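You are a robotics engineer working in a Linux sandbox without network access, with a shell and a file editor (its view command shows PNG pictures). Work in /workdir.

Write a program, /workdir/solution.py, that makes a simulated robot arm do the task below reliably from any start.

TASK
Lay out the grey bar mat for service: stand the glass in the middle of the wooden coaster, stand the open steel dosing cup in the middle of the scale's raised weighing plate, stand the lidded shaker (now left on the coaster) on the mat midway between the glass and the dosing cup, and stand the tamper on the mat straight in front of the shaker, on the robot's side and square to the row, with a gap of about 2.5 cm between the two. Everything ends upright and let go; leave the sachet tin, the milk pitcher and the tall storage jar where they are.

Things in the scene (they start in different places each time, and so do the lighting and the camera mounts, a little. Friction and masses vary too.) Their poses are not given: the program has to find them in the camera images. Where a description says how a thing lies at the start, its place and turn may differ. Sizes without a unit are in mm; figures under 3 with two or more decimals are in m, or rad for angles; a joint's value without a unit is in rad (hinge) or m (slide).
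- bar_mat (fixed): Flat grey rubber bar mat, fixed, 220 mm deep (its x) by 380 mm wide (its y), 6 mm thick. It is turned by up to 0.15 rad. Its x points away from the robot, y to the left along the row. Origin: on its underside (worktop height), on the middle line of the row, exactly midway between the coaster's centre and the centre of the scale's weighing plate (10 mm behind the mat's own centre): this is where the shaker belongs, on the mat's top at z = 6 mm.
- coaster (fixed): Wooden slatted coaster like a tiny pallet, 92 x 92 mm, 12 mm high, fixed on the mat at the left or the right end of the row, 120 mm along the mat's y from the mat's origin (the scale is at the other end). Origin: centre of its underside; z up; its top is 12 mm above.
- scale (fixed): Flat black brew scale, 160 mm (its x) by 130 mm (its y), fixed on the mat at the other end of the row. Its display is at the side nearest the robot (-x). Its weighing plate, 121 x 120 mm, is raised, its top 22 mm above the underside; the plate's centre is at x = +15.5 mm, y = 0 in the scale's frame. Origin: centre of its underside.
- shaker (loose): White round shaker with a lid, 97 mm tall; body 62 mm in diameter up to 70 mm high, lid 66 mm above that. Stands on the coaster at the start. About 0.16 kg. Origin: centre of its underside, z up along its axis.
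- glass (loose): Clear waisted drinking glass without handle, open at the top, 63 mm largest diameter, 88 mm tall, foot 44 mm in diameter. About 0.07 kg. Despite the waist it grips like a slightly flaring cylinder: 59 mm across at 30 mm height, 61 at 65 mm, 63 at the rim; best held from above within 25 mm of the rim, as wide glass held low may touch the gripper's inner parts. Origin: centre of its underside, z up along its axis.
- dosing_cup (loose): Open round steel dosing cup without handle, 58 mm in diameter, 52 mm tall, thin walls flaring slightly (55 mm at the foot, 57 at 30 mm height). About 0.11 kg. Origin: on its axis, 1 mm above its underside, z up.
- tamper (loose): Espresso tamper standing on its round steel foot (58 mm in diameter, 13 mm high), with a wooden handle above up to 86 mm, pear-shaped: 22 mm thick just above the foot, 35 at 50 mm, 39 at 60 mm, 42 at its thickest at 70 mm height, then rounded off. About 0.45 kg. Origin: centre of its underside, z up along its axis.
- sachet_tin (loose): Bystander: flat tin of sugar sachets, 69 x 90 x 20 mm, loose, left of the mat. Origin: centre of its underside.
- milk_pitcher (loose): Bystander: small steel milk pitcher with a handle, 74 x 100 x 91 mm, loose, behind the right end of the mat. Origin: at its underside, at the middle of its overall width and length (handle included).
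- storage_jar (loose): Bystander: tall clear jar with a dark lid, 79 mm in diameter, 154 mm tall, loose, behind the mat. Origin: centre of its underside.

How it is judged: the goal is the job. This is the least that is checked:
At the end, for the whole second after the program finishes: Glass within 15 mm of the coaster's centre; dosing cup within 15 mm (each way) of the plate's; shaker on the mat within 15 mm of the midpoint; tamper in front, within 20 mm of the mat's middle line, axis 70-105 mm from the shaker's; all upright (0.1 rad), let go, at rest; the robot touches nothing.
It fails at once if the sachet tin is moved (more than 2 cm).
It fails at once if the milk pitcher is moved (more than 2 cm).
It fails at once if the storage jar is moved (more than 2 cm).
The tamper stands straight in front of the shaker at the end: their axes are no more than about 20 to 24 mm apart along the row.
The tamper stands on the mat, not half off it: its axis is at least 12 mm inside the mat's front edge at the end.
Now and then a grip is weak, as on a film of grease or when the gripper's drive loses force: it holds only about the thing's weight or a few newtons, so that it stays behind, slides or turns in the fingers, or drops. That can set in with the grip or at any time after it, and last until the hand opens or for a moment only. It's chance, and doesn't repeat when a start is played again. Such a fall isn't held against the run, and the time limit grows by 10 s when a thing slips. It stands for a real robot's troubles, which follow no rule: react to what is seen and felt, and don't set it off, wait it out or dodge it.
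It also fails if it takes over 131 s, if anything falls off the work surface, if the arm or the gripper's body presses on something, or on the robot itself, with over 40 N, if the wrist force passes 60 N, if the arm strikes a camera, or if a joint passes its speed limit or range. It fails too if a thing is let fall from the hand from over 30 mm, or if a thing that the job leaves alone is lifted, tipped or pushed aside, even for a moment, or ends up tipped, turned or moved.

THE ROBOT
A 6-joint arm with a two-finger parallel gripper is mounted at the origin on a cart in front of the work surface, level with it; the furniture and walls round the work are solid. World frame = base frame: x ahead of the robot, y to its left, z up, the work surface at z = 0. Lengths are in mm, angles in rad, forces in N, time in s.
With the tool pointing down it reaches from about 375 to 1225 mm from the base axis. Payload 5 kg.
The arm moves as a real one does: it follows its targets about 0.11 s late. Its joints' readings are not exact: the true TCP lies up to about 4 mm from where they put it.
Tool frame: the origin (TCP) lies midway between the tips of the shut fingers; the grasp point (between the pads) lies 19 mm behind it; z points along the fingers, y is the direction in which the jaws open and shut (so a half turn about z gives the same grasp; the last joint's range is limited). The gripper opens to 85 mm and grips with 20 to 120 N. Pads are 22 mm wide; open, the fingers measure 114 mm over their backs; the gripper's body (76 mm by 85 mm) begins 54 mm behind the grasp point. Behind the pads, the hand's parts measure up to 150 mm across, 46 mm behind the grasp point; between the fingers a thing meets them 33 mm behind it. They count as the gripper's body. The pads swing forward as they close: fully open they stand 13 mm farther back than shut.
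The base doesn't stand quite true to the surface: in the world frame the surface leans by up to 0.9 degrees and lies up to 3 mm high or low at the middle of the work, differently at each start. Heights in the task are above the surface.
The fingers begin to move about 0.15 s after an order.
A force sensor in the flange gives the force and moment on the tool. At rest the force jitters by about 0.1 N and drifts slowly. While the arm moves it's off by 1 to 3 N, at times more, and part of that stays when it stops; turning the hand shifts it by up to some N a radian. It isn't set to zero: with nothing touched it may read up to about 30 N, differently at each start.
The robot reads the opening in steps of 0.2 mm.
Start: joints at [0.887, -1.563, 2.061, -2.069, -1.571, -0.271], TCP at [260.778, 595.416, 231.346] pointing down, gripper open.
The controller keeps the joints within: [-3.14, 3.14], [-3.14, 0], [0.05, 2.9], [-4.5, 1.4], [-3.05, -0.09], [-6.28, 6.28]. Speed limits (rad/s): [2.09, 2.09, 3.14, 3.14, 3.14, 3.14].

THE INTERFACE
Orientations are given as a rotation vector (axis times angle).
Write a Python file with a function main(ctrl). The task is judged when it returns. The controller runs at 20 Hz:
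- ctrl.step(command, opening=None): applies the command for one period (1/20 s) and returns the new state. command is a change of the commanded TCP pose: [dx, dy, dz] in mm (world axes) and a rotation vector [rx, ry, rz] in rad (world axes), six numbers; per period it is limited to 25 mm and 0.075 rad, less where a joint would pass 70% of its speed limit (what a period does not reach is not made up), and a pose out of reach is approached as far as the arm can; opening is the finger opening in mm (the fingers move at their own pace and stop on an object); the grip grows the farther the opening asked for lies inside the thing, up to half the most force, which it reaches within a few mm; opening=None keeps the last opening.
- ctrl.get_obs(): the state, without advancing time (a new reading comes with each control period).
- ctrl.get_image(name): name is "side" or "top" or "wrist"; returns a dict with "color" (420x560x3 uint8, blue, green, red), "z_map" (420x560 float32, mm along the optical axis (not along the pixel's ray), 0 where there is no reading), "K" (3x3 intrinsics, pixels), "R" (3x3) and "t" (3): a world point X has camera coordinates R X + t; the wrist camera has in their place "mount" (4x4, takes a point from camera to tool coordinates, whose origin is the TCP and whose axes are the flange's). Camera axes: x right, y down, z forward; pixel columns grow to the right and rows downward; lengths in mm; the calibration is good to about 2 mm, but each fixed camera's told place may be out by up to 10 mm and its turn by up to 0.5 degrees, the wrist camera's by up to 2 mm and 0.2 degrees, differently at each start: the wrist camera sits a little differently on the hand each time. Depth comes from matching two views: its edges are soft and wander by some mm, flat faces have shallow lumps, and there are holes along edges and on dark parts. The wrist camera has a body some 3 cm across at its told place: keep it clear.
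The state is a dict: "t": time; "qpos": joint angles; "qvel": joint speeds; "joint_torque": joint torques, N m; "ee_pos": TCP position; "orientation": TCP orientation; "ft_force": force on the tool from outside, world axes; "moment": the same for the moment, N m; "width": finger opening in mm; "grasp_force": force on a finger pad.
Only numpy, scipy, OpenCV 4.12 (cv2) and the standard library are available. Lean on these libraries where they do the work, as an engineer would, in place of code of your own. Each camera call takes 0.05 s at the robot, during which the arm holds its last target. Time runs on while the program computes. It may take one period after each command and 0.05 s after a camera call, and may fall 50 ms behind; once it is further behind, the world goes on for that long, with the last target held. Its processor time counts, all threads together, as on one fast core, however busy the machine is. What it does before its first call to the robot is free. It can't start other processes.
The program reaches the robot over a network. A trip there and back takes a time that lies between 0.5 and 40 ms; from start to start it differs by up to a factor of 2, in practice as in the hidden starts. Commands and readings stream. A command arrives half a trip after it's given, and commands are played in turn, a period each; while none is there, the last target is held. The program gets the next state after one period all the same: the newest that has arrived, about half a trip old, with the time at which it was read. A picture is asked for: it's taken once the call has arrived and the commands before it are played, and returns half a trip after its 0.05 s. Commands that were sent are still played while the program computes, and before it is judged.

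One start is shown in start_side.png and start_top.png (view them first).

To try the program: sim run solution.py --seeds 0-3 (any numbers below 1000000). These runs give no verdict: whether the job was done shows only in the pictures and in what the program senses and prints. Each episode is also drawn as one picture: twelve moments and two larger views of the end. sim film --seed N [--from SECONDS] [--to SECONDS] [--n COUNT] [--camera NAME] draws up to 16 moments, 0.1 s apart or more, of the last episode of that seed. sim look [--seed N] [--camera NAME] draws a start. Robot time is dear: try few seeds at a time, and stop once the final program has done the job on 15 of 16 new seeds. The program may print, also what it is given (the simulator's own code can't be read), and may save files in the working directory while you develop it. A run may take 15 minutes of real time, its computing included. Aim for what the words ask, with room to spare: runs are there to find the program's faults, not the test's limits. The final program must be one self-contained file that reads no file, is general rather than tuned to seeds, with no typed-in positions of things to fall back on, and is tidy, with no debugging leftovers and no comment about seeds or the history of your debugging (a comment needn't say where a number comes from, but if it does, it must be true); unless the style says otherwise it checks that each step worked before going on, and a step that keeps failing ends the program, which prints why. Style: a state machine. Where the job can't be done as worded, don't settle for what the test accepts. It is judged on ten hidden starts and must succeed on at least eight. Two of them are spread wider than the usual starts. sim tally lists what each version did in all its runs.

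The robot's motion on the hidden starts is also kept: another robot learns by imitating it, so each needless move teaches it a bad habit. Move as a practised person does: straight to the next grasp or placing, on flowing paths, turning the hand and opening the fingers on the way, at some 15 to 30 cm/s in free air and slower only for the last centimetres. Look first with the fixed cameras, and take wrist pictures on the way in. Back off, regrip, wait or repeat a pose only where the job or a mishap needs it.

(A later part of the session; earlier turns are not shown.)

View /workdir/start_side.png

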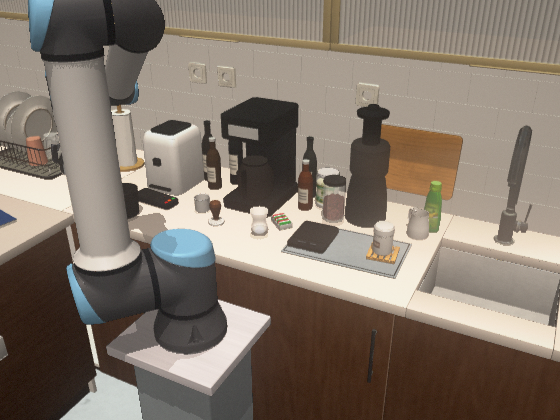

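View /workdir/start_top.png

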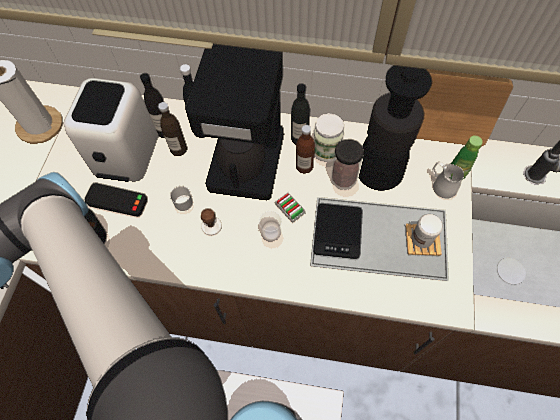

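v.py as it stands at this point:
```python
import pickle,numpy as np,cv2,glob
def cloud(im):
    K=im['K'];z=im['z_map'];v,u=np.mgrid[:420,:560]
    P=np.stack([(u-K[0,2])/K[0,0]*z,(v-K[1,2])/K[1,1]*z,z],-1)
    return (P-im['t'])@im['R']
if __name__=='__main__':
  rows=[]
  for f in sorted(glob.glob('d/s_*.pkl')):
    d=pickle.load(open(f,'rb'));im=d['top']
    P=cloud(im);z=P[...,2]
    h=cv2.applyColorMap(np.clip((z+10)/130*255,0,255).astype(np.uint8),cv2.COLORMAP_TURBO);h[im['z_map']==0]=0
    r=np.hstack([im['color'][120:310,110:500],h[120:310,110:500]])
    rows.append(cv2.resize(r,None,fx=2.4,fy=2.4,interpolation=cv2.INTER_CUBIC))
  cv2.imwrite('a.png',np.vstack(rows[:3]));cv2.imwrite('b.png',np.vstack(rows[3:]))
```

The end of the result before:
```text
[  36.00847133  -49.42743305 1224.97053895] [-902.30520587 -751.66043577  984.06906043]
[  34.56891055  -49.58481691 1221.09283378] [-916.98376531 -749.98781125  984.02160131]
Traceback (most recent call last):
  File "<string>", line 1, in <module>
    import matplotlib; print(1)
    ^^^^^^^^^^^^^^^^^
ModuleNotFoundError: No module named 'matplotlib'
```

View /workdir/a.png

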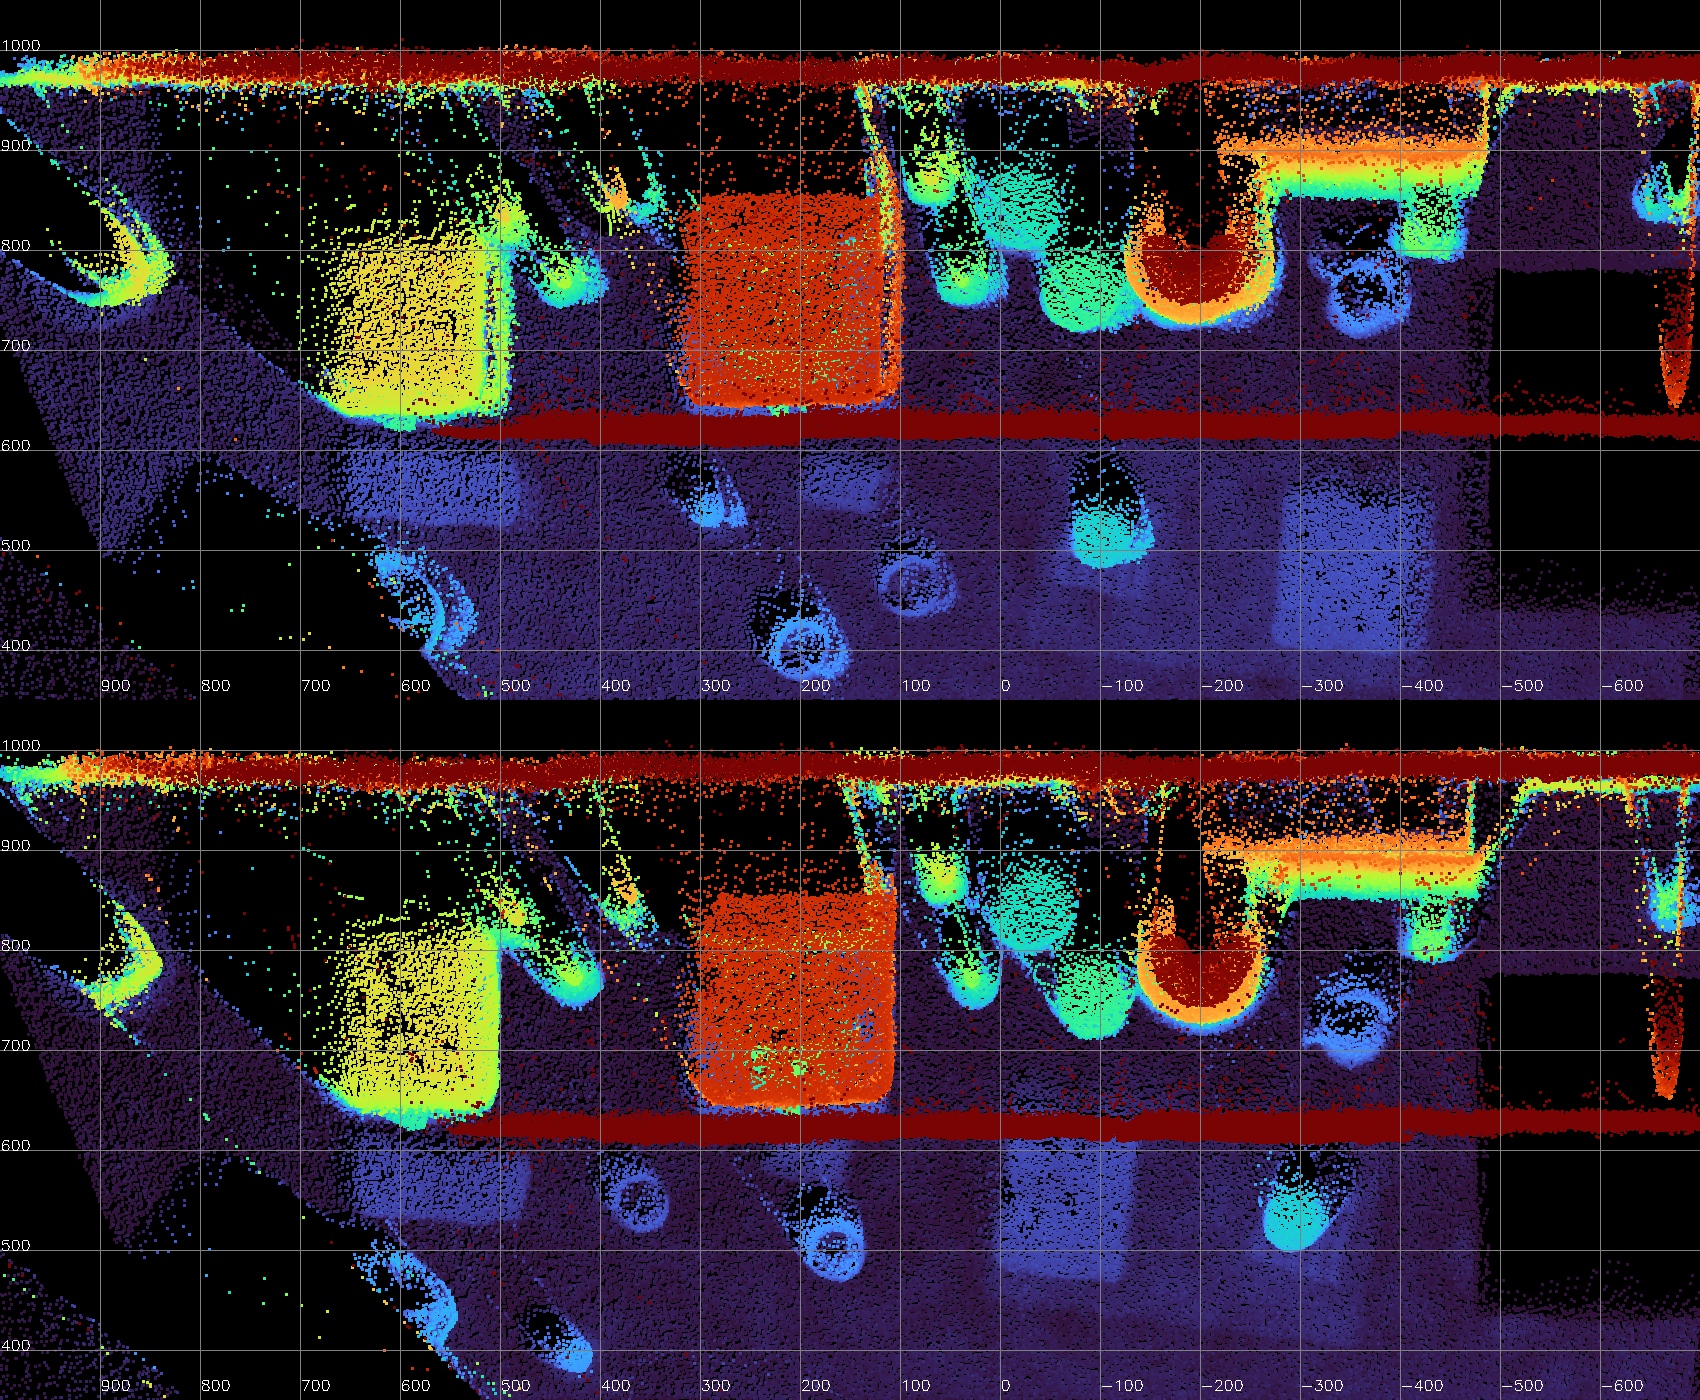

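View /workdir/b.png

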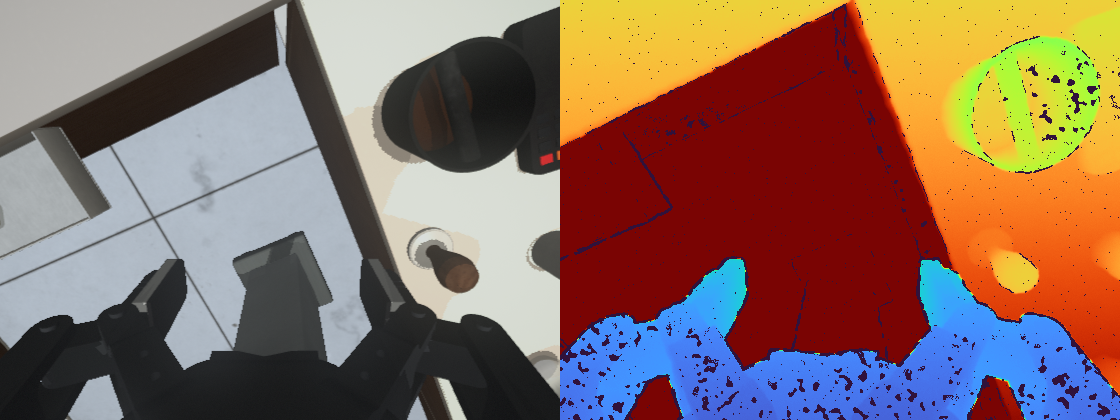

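```bash
cd /workdir; cat > v3.py <<'E'
from v import *
for f in sorted(glob.glob('d/s_*.pkl'))[:3]:
    d=pickle.load(open(f,'rb'))
    for c in('top','side'):
        im=d[c];P=cloud(im)[im['z_map']>0]
        k=(P[:,0]>590)&(P[:,0]<660)&(P[:,2]>400)&(P[:,1]<500)&(P[:,1]>-500)
        print(c,np.percentile(P[k,2],[.2,1,5,50]).round(),np.percentile(P[k,0],[.2,1,5,50]).round())
E
python3 v3.py
cat > cap2.py <<'E'
import pickle, numpy as np, time
from scipy.spatial.transform import Rotation as Ro
def main(ctrl):
    o=ctrl.get_obs(); log=[]; pics=[]
    top=ctrl.get_image('top')
    cur=np.r_[o['ee_pos'],np.arctan2(*Ro.from_rotvec(o['orientation']).as_matrix()[[1,0],0])]
    def pic(tag):
        a=ctrl.get_obs(); im=ctrl.get_image('wrist'); b=ctrl.get_obs()
        pics.append((tag,a,im,b,len(log))); log.append((cur.copy(),b))
    def go(g,T,at=()):
        nonlocal cur
        s=cur.copy();n=int(T*20)
        for i in range(1,n+1):
            u=i/n;u=u*u*(3-2*u);p=s+(np.array(g)-s)*u;d=p-cur;cur=p
            log.append((cur.copy(),ctrl.step([*d[:3],0,0,d[3]])))
            if i in at: pic('mov')
    go([450,280,190,np.pi],2.5,(40,));go(cur,.6);pic('still')
    go([470,-200,170,np.pi],2.6,(10,20,30,40));go(cur,.6);pic('still')
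    go([470,100,170,np.pi],1.6,(10,20,));go(cur,.6);pic('still')
    pickle.dump((top,log,pics),open('d/m_%d.pkl'%int(abs(top['t'][0])*1000),'wb'))
    for t,a,im,b,n in pics: print(t,a['t'],b['t'],[log[k][1]['t'] for k in range(n+1,min(n+3,len(log)))],list(im))
E
sim run cap2.py --seeds 0-1
```

```text
top [585. 604. 621. 662.] [605. 608. 613. 619.]
side [606. 611. 621. 673.] [613. 616. 619. 627.]
top [586. 605. 620. 673.] [607. 609. 612. 618.]
side [610. 615. 626. 694.] [609. 614. 618. 627.]
top [599. 620. 635. 684.] [610. 612. 615. 620.]
side [620. 628. 639. 706.] [603. 606. 609. 617.]
seed 0: ran (10.44 s)
  peaks (forces smoothed over 0.04 s; joint_speed as a share of its limit): {'wrist_N': 2.73, 'joint_speed': 0.51}
  printed:
    mov 2.0583 2.1167 [2.1667, 2.2167] ['color', 'z_map', 'K', 'mount']
    still 3.2167 3.275 [3.325, 3.375] ['color', 'z_map', 'K', 'mount']
    mov 3.775 3.8333 [3.8833, 3.9333] ['color', 'z_map', 'K', 'mount']
    mov 4.3333 4.3917 [4.4417, 4.4917] ['color', 'z_map', 'K', 'mount']
    mov 4.8917 4.95 [5.0, 5.05] ['color', 'z_map', 'K', 'mount']
    mov 5.45 5.5083 [5.5583, 5.6083] ['color', 'z_map', 'K', 'mount']
    still 6.7083 6.7667 [6.8167, 6.8667] ['color', 'z_map', 'K', 'mount']
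    mov 7.2667 7.325 [7.375, 7.425] ['color', 'z_map', 'K', 'mount']
    mov 7.825 7.8833 [7.9333, 7.9833] ['color', 'z_map', 'K', 'mount']
    still 9.0833 9.1417 [] ['color', 'z_map', 'K', 'mount']
seed 1: ran (10.52 s)
  peaks (forces smoothed over 0.04 s; joint_speed as a share of its limit): {'wrist_N': 2.82, 'joint_speed': 0.51}
  printed:
    mov 2.0583 2.1167 [2.1667, 2.2167] ['color', 'z_map', 'K', 'mount']
    still 3.2167 3.2833 [3.3333, 3.3833] ['color', 'z_map', 'K', 'mount']
    mov 3.7833 3.85 [3.9, 3.95] ['color', 'z_map', 'K', 'mount']
    mov 4.35 4.4167 [4.4667, 4.5167] ['color', 'z_map', 'K', 'mount']
    mov 4.9167 4.9833 [5.0333, 5.0833] ['color', 'z_map', 'K', 'mount']
    mov 5.4833 5.55 [5.6, 5.65] ['color', 'z_map', 'K', 'mount']
    still 6.75 6.8167 [6.8667, 6.9167] ['color', 'z_map', 'K', 'mount']
    mov 7.3167 7.375 [7.425, 7.475] ['color', 'z_map', 'K', 'mount']
    mov 7.875 7.9417 [7.9917, 8.0417] ['color', 'z_map', 'K', 'mount']
    still 9.1417 9.2083 [] ['color', 'z_map', 'K', 'mount']
seed 0 drawn, picture: /workdir/pics/film_8_0.png
seed 1 drawn, picture: /workdir/pics/film_8_1.png
2 run
```

```bash
cd /workdir; cat > v4.py <<'E'
from v import *
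from scipy.spatial.transform import Rotation as Ro
def wr(im,o):
    T=np.eye(4);T[:3,:3]=Ro.from_rotvec(o['orientation']).as_matrix();T[:3,3]=o['ee_pos']
    C=np.linalg.inv(T@im['mount']);return dict(im,R=C[:3,:3],t=C[:3,3])
if __name__=='__main__':
  top,log,pics=pickle.load(open('d/m_47480.pkl','rb'))
  T=[]
  for tag,a,im,b,n in pics:
    w=wr(im,b);z=cloud(w)[...,2]
    h=cv2.applyColorMap(np.clip((z+10)/130*255,0,255).astype(np.uint8),cv2.COLORMAP_TURBO);h[im['z_map']==0]=0
    T.append(np.hstack([im['color'],h]))
    print(tag,a['ee_pos'].round(1),b['ee_pos'].round(1),log[n][0].round(1), b['ft_force'].round(1))
  cv2.imwrite('a.png',np.vstack([np.hstack([T[1],T[3]]),np.hstack([T[4],T[5]]),np.hstack([T[6],T[9]])]))
E
python3 v4.py
```

View /workdir/a.png

View /workdir/pics/film_8_0.png

```text
mov [421.5 327.7 196.3] [426.1 320.1 195.2] [430.3 312.8 194.3   2.9] [ -0.2   5.4 -20.3]
still [450. 280. 190.] [450. 280. 190.] [450.  280.  190.    3.1] [ -0.4   6.  -21.1]
mov [451.3 250.5 188.8] [451.6 242.1 188.4] [451.9 233.6 188.1   3.1] [  0.3   3.9 -20.4]
mov [455.7 149.9 184.7] [456.3 135.7 184. ] [456.6 121.6 183.4   3.1] [ -0.7   3.8 -21.2]
mov [461.3  15.7 179. ] [4.620e+02 1.000e-01 1.784e+02] [462.3 -14.9 177.7   3.1] [  0.6   2.5 -21.1]
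mov [ 466.5 -111.4  173.7] [ 467.  -123.6  173.2] [ 467.3 -135.1  172.7    3.1] [ -0.5   2.4 -20.8]
still [ 470. -200.  170.] [ 470. -200.  170.] [ 470.  -200.   170.     3.1] [  0.1   6.  -20.9]
mov [ 470.2 -154.9  170. ] [ 470.2 -142.7  170. ] [ 470.  -130.4  170.     3.1] [  0.6   8.3 -20.9]
mov [470.3 -25.4 170. ] [470.3  -9.9 170. ] [470.    5.1 170.    3.1] [ -0.2   9.6 -19.7]
still [470. 100. 170.] [470. 100. 170.] [470.  100.  170.    3.1] [ -0.3   5.4 -20.8]
```

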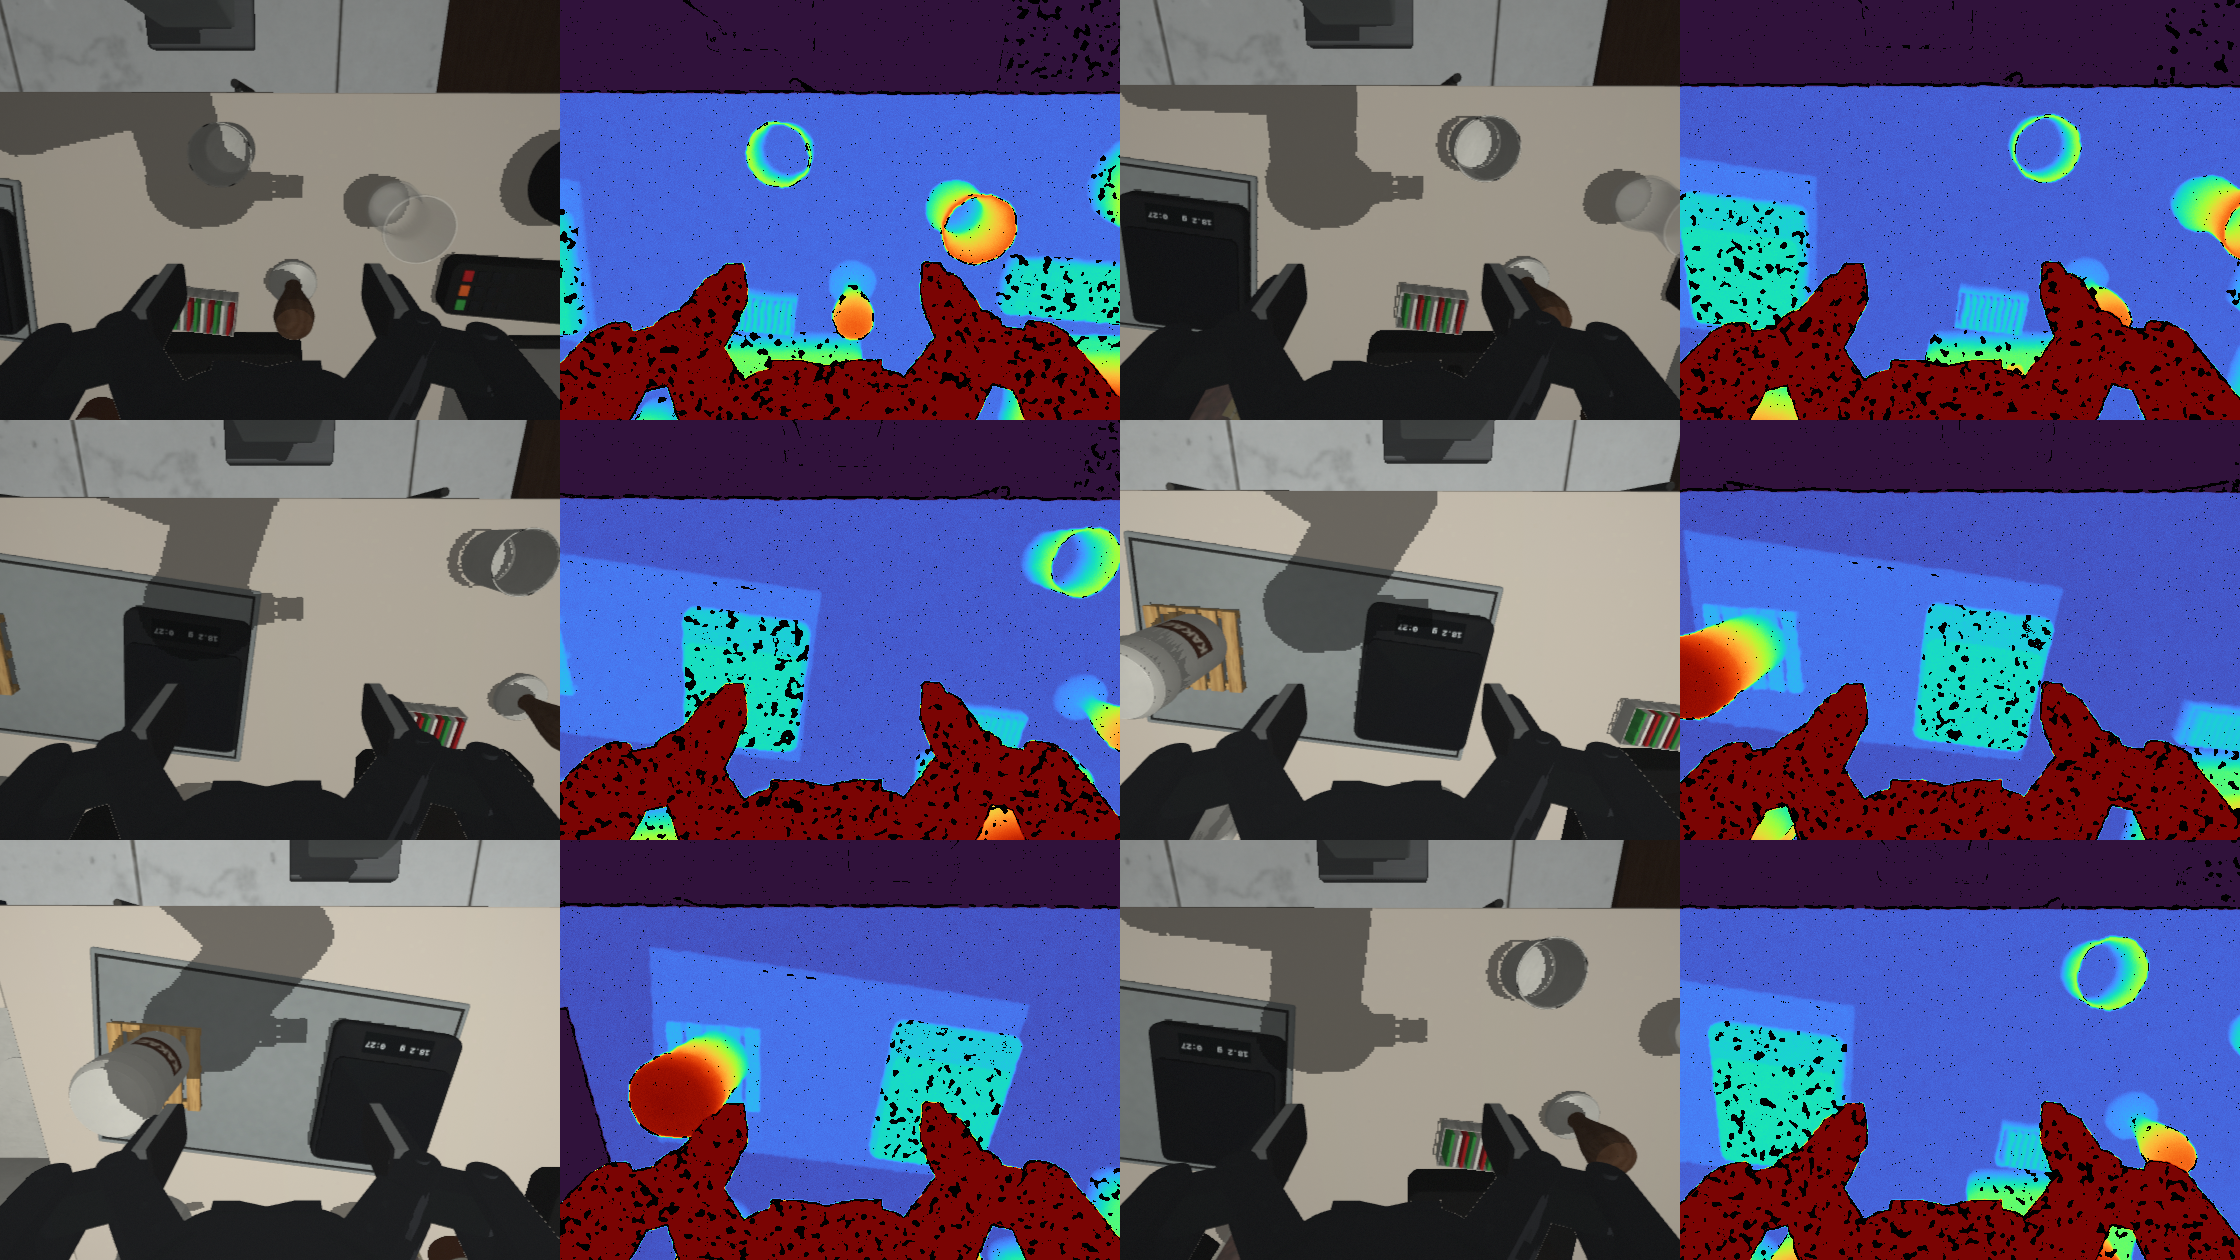

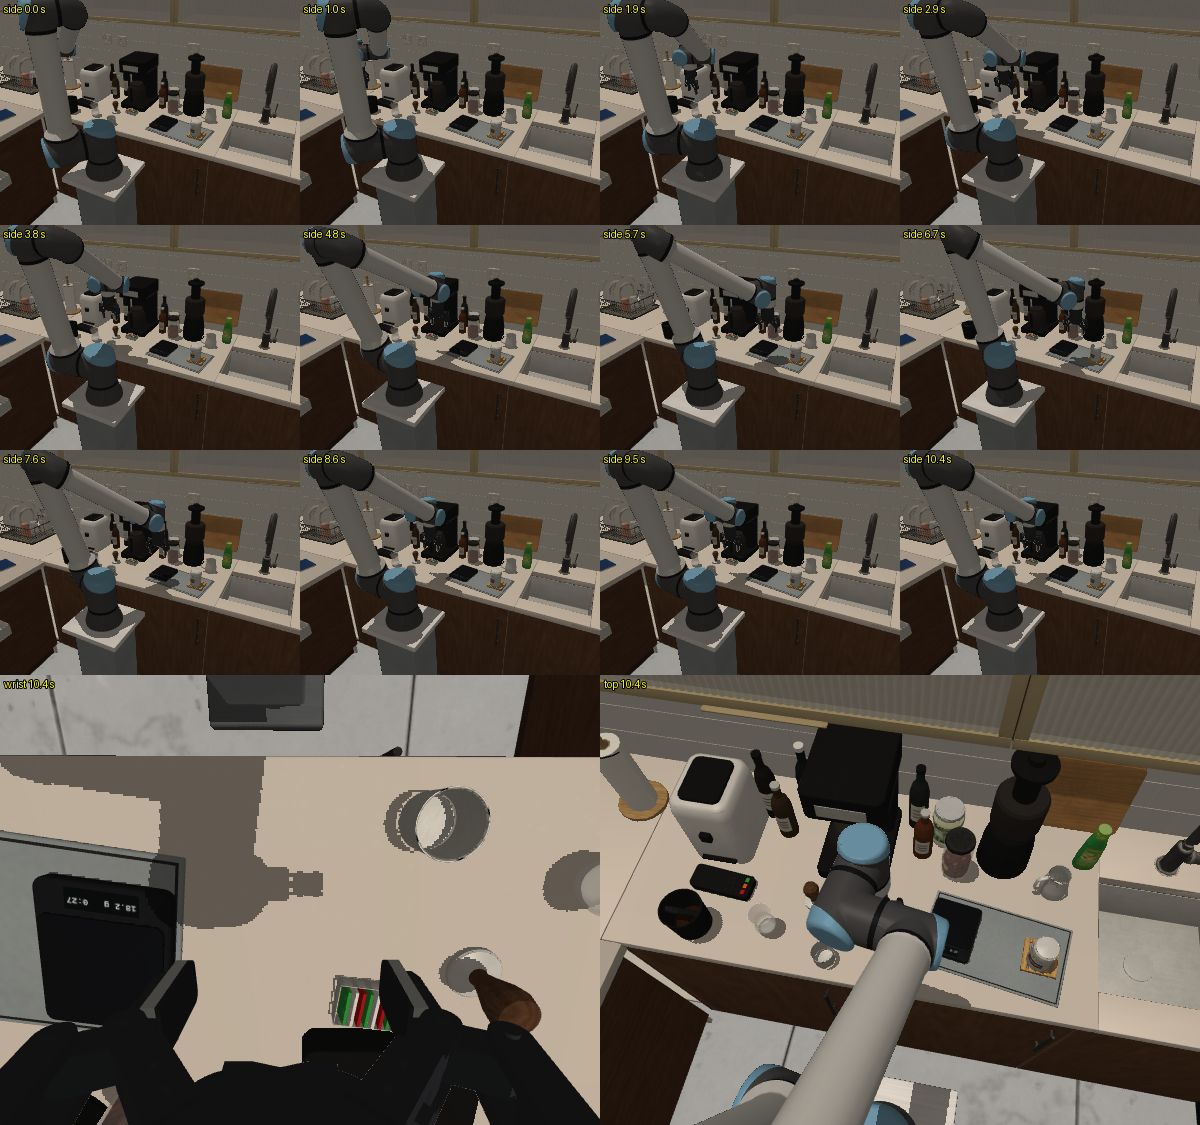

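```bash
cd /workdir; cat > v5.py <<'E'
from v4 import *
from scipy.optimize import least_squares
top,log,pics=pickle.load(open('d/m_47480.pkl','rb'))
def circ(P,c,z0,z1,r):
    Q=P[(np.hypot(*(P[:,:2]-c).T)<55)&(P[:,2]>z0)&(P[:,2]<z1)]
    if len(Q)<100:return None
    return least_squares(lambda x:np.hypot(*(Q[:,:2]-x).T)-r,Q[:,:2].mean(0),loss='cauchy',f_scale=1.5).x.round(1)
P=cloud(top)[top['z_map']>0]
for tag,a,im,b,n in pics:
    out=[]
    for o in(a,b):
        P=cloud(wr(im,o))[im['z_map']>0]
        out.append([circ(P,[400,240],25,55,28.5),circ(P,[450,-350],40,85,31)])
    print(tag,(b['ee_pos']-a['ee_pos']).round(1),out)
v=[(round(l[1]['t'],2),round(np.linalg.norm(l[1]['ee_pos']-k[1]['ee_pos'])/(l[1]['t']-k[1]['t']))) for k,l in zip(log,log[1:])]
print(v[64:125])
img=np.zeros((600,1600),np.uint8)
for i,(pi,c,z0,z1,r) in enumerate([(1,[400,240],25,55,28.5),(1,[460,430],72,90,31),(1,[555,315],60,74,20.5),(6,[450,-350],40,85,31)]):
    tag,a,im,b,n=pics[pi];P=cloud(wr(im,b))[im['z_map']>0];c=circ(P,c,z0,z1,r);print(c)
    rr=np.hypot(*(P[:,:2]-c).T);k=(rr<70)&(P[:,2]<119)&(P[:,2]>-1)
    img[(599-P[k,2]*5).astype(int).clip(0,599),(rr[k]*5).astype(int)+400*i]=255
img[599::-50]|=70;img[:,::50]|=70
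tag,a,im,b,n=pics[6]
cv2.imwrite('a.png',img);cv2.imwrite('b.png',cv2.resize(im['color'][90:330,70:490],None,fx=4,fy=4,interpolation=cv2.INTER_CUBIC))
E
python3 v5.py
```

View /workdir/a.png

View /workdir/b.png

```text
mov [ 4.6 -7.7 -1. ] [[array([411.4, 226.9]), None], [array([421.8, 218.5]), None]]
still [-0. -0.  0.] [[array([412.7, 226.6]), None], [array([412.7, 226.6]), None]]
mov [ 0.4 -8.4 -0.4] [[array([412.1, 227.5]), None], [array([412.4, 219.2]), None]]
mov [  0.6 -14.2  -0.6] [[array([412.4, 226.8]), None], [array([413.1, 212.4]), None]]
mov [  0.6 -15.5  -0.6] [[array([412.4, 227.2]), None], [array([413.4, 211.2]), None]]
mov [  0.5 -12.2  -0.5] [[None, array([ 501.4, -322.3])], [None, array([ 501.9, -334.3])]]
still [ 0. -0.  0.] [[None, array([ 442.8, -307.5])], [None, array([ 442.8, -307.5])]]
mov [-0.  12.2 -0. ] [[None, array([ 444.9, -303. ])], [None, array([ 501.2, -313.7])]]
mov [-0.  15.5  0. ] [[array([411.9, 224. ]), None], [array([411.8, 239.5]), None]]
still [-0.  0.  0.] [[array([412.3, 225.1]), None], [array([412.3, 225.1]), None]]
[(3.38, 3), (3.42, 13), (3.48, 29), (3.52, 47), (3.58, 65), (3.62, 83), (3.67, 100), (3.73, 117), (3.77, 133), (3.83, 144), (3.88, 100), (3.93, 99), (3.98, 141), (4.03, 173), (4.08, 194), (4.13, 208), (4.18, 220), (4.23, 229), (4.28, 238), (4.33, 245), (4.39, 244), (4.44, 165), (4.49, 154), (4.54, 207), (4.59, 243), (4.64, 262), (4.69, 270), (4.74, 274), (4.79, 276), (4.84, 277), (4.89, 276), (4.95, 267), (5.0, 178), (5.05, 159), (5.1, 208), (5.15, 240), (5.2, 251), (5.25, 252), (5.3, 248), (5.35, 241), (5.4, 233), (5.45, 225), (5.51, 209), (5.56, 138), (5.61, 116), (5.66, 146), (5.71, 162), (5.76, 161), (5.81, 152), (5.86, 139), (5.91, 124), (5.96, 108), (6.01, 91), (6.06, 74), (6.11, 55), (6.16, 35), (6.21, 18), (6.26, 8), (6.31, 3), (6.36, 1), (6.41, 0)]
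[412.7 226.6]
[469.3 394.9]
[574.  294.5]
[ 442.8 -307.5]
```

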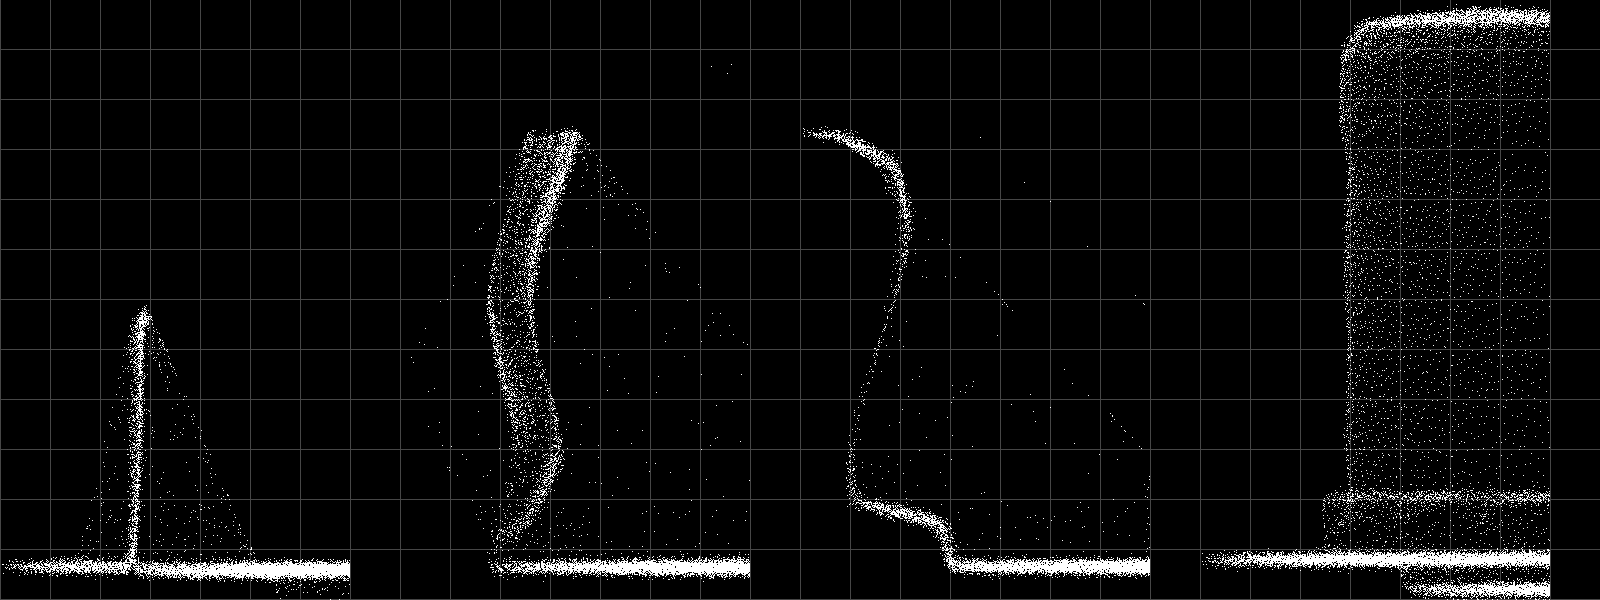

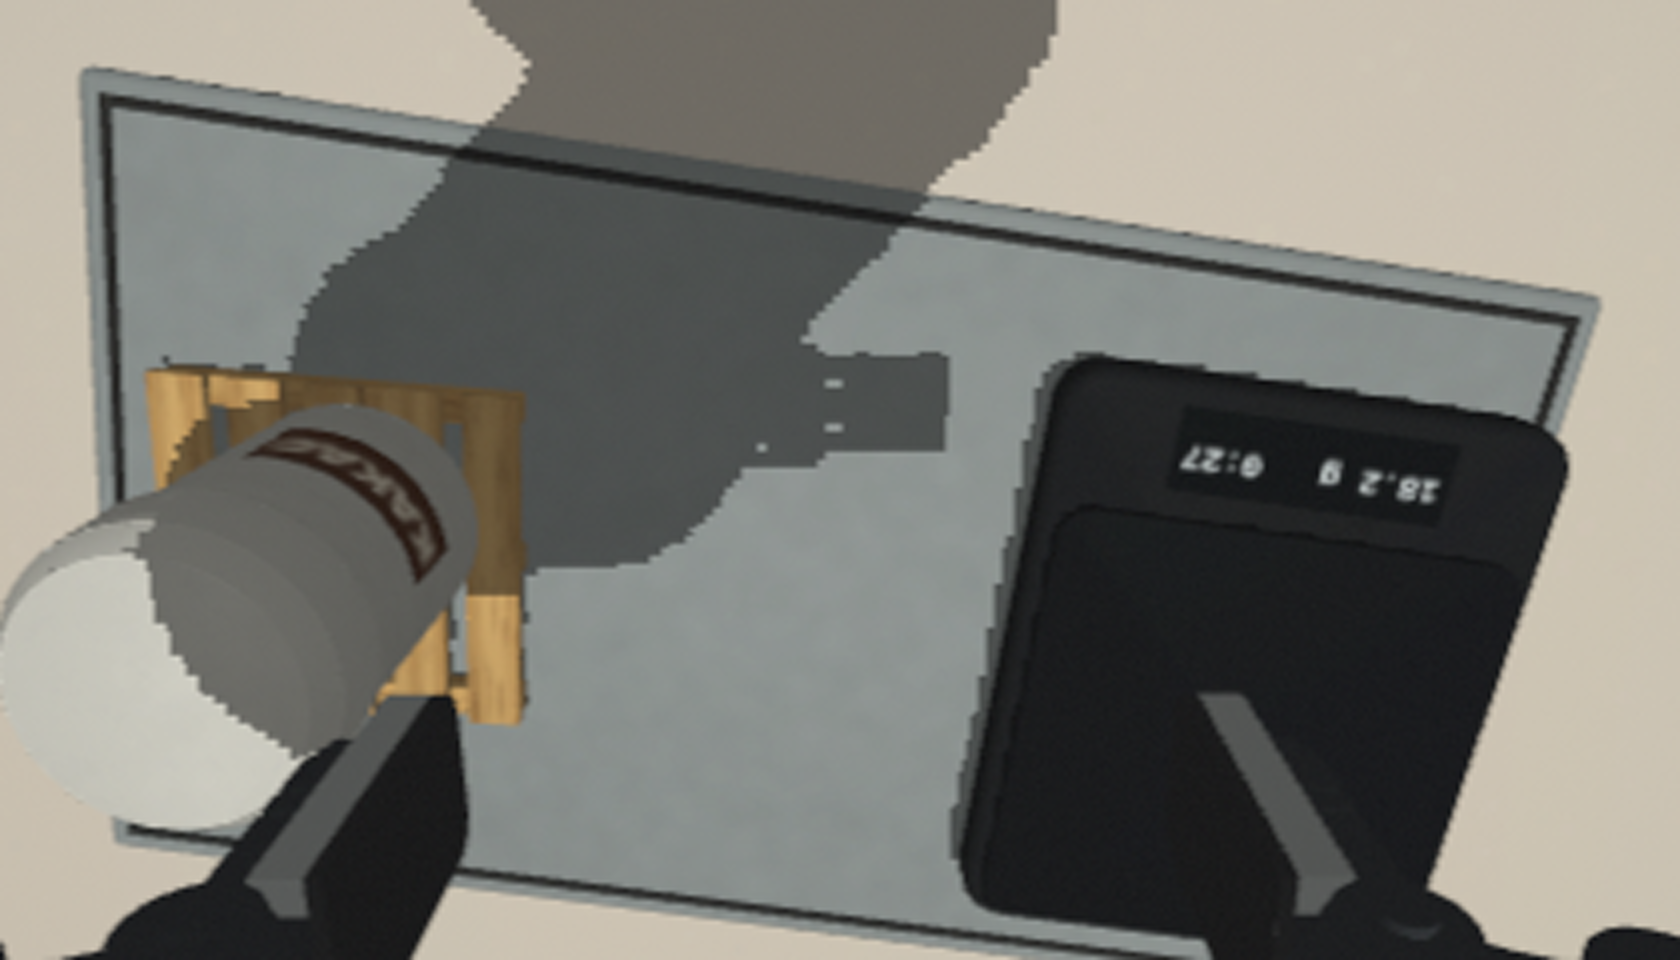

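```bash
cd /workdir; cat > v6.py <<'E'
from v4 import *
from scipy.optimize import least_squares
top,log,pics=pickle.load(open('d/m_47480.pkl','rb'))
def prof(pi,c,z0,H,r0):
  tag,a,im,b,n=pics[pi];P=cloud(wr(im,a))[im['z_map']>0]
  for z in range(6,H,6):
    Q=P[(np.hypot(*(P[:,:2]-c).T)<40)&(abs(P[:,2]-z0-z)<2)]
    if len(Q)>10:print(z,least_squares(lambda x:np.hypot(*(Q[:,:2]-x[:2]).T)-x[2],[*c,r0],loss='cauchy',f_scale=1).x.round(1),len(Q))
prof(1,[469,395],6.5,90,28);print();prof(6,[501,-325],20,98,31)
tag,a,im,b,n=pics[1]
P=cloud(dict(im,R=np.eye(3),t=np.zeros(3)))[im['z_map']>0];P=P@im['mount'][:3,:3].T+im['mount'][:3,3]
P=P[(P[:,2]<5)]
for z in range(0,-100,-8):
    Q=P[abs(P[:,2]-z)<4]
    if len(Q)>50:print(z,np.percentile(Q[:,0],[2,98]).round(),np.percentile(abs(Q[:,1]),[1,99]).round(),len(Q))
E
python3 v6.py
```

```text
6 [467.9 395.9  22.3] 140
12 [470.4 397.5  24.2] 164
18 [470.4 398.3  26.6] 199
24 [470.6 398.9  27.6] 167
30 [470.5 399.   27. ] 224
36 [470.7 399.1  25.5] 214
42 [470.8 398.8  23.6] 213
48 [470.9 398.8  22.5] 193
54 [470.8 398.8  21.9] 211
60 [470.9 398.9  22.6] 232
66 [470.9 399.1  23.9] 302
72 [471.  399.5  25.7] 355
78 [470.9 399.4  27.8] 438
84 [470.9 399.3  29.8] 562

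6 [ 502.8 -325.9   33.1] 113
12 [ 502.4 -325.1   32.5] 117
18 [ 502.6 -324.7   32.1] 126
24 [ 502.1 -324.4   31.8] 121
30 [ 500.8 -323.5   30.7] 133
36 [ 500.7 -323.5   30.7] 136
42 [ 500.8 -323.6   30.9] 151
48 [ 500.8 -323.8   30.9] 179
54 [ 500.7 -324.    30.7] 169
60 [ 500.8 -324.1   30.8] 174
66 [ 501.2 -324.3   31.3] 155
72 [ 501.  -323.9   31.9] 122
78 [ 501.2 -323.7   32.3] 218
84 [ 501.6 -324.3   32.9] 272
90 [ 500.8 -323.4   30.8] 576
96 [ 499.3 -322.7   21. ] 4039
0 [-106.   -1.] [ 47. 169.] 52
-8 [-76.   5.] [ 41. 119.] 75
-16 [-43.   9.] [ 42. 136.] 338
-24 [-24.   9.] [ 42. 100.] 864
-32 [-28.   9.] [ 42. 108.] 1050
-40 [-25.   9.] [38. 93.] 1369
-48 [-21.   9.] [23. 90.] 1427
-56 [-25.  12.] [16. 89.] 1158
-64 [-12.  11.] [25. 75.] 5890
-72 [-12.  15.] [ 5. 73.] 6872
-80 [-7. 16.] [ 1. 72.] 8528
-88 [ 5. 16.] [ 0. 70.] 8703
-96 [13. 18.] [10. 59.] 2676
```

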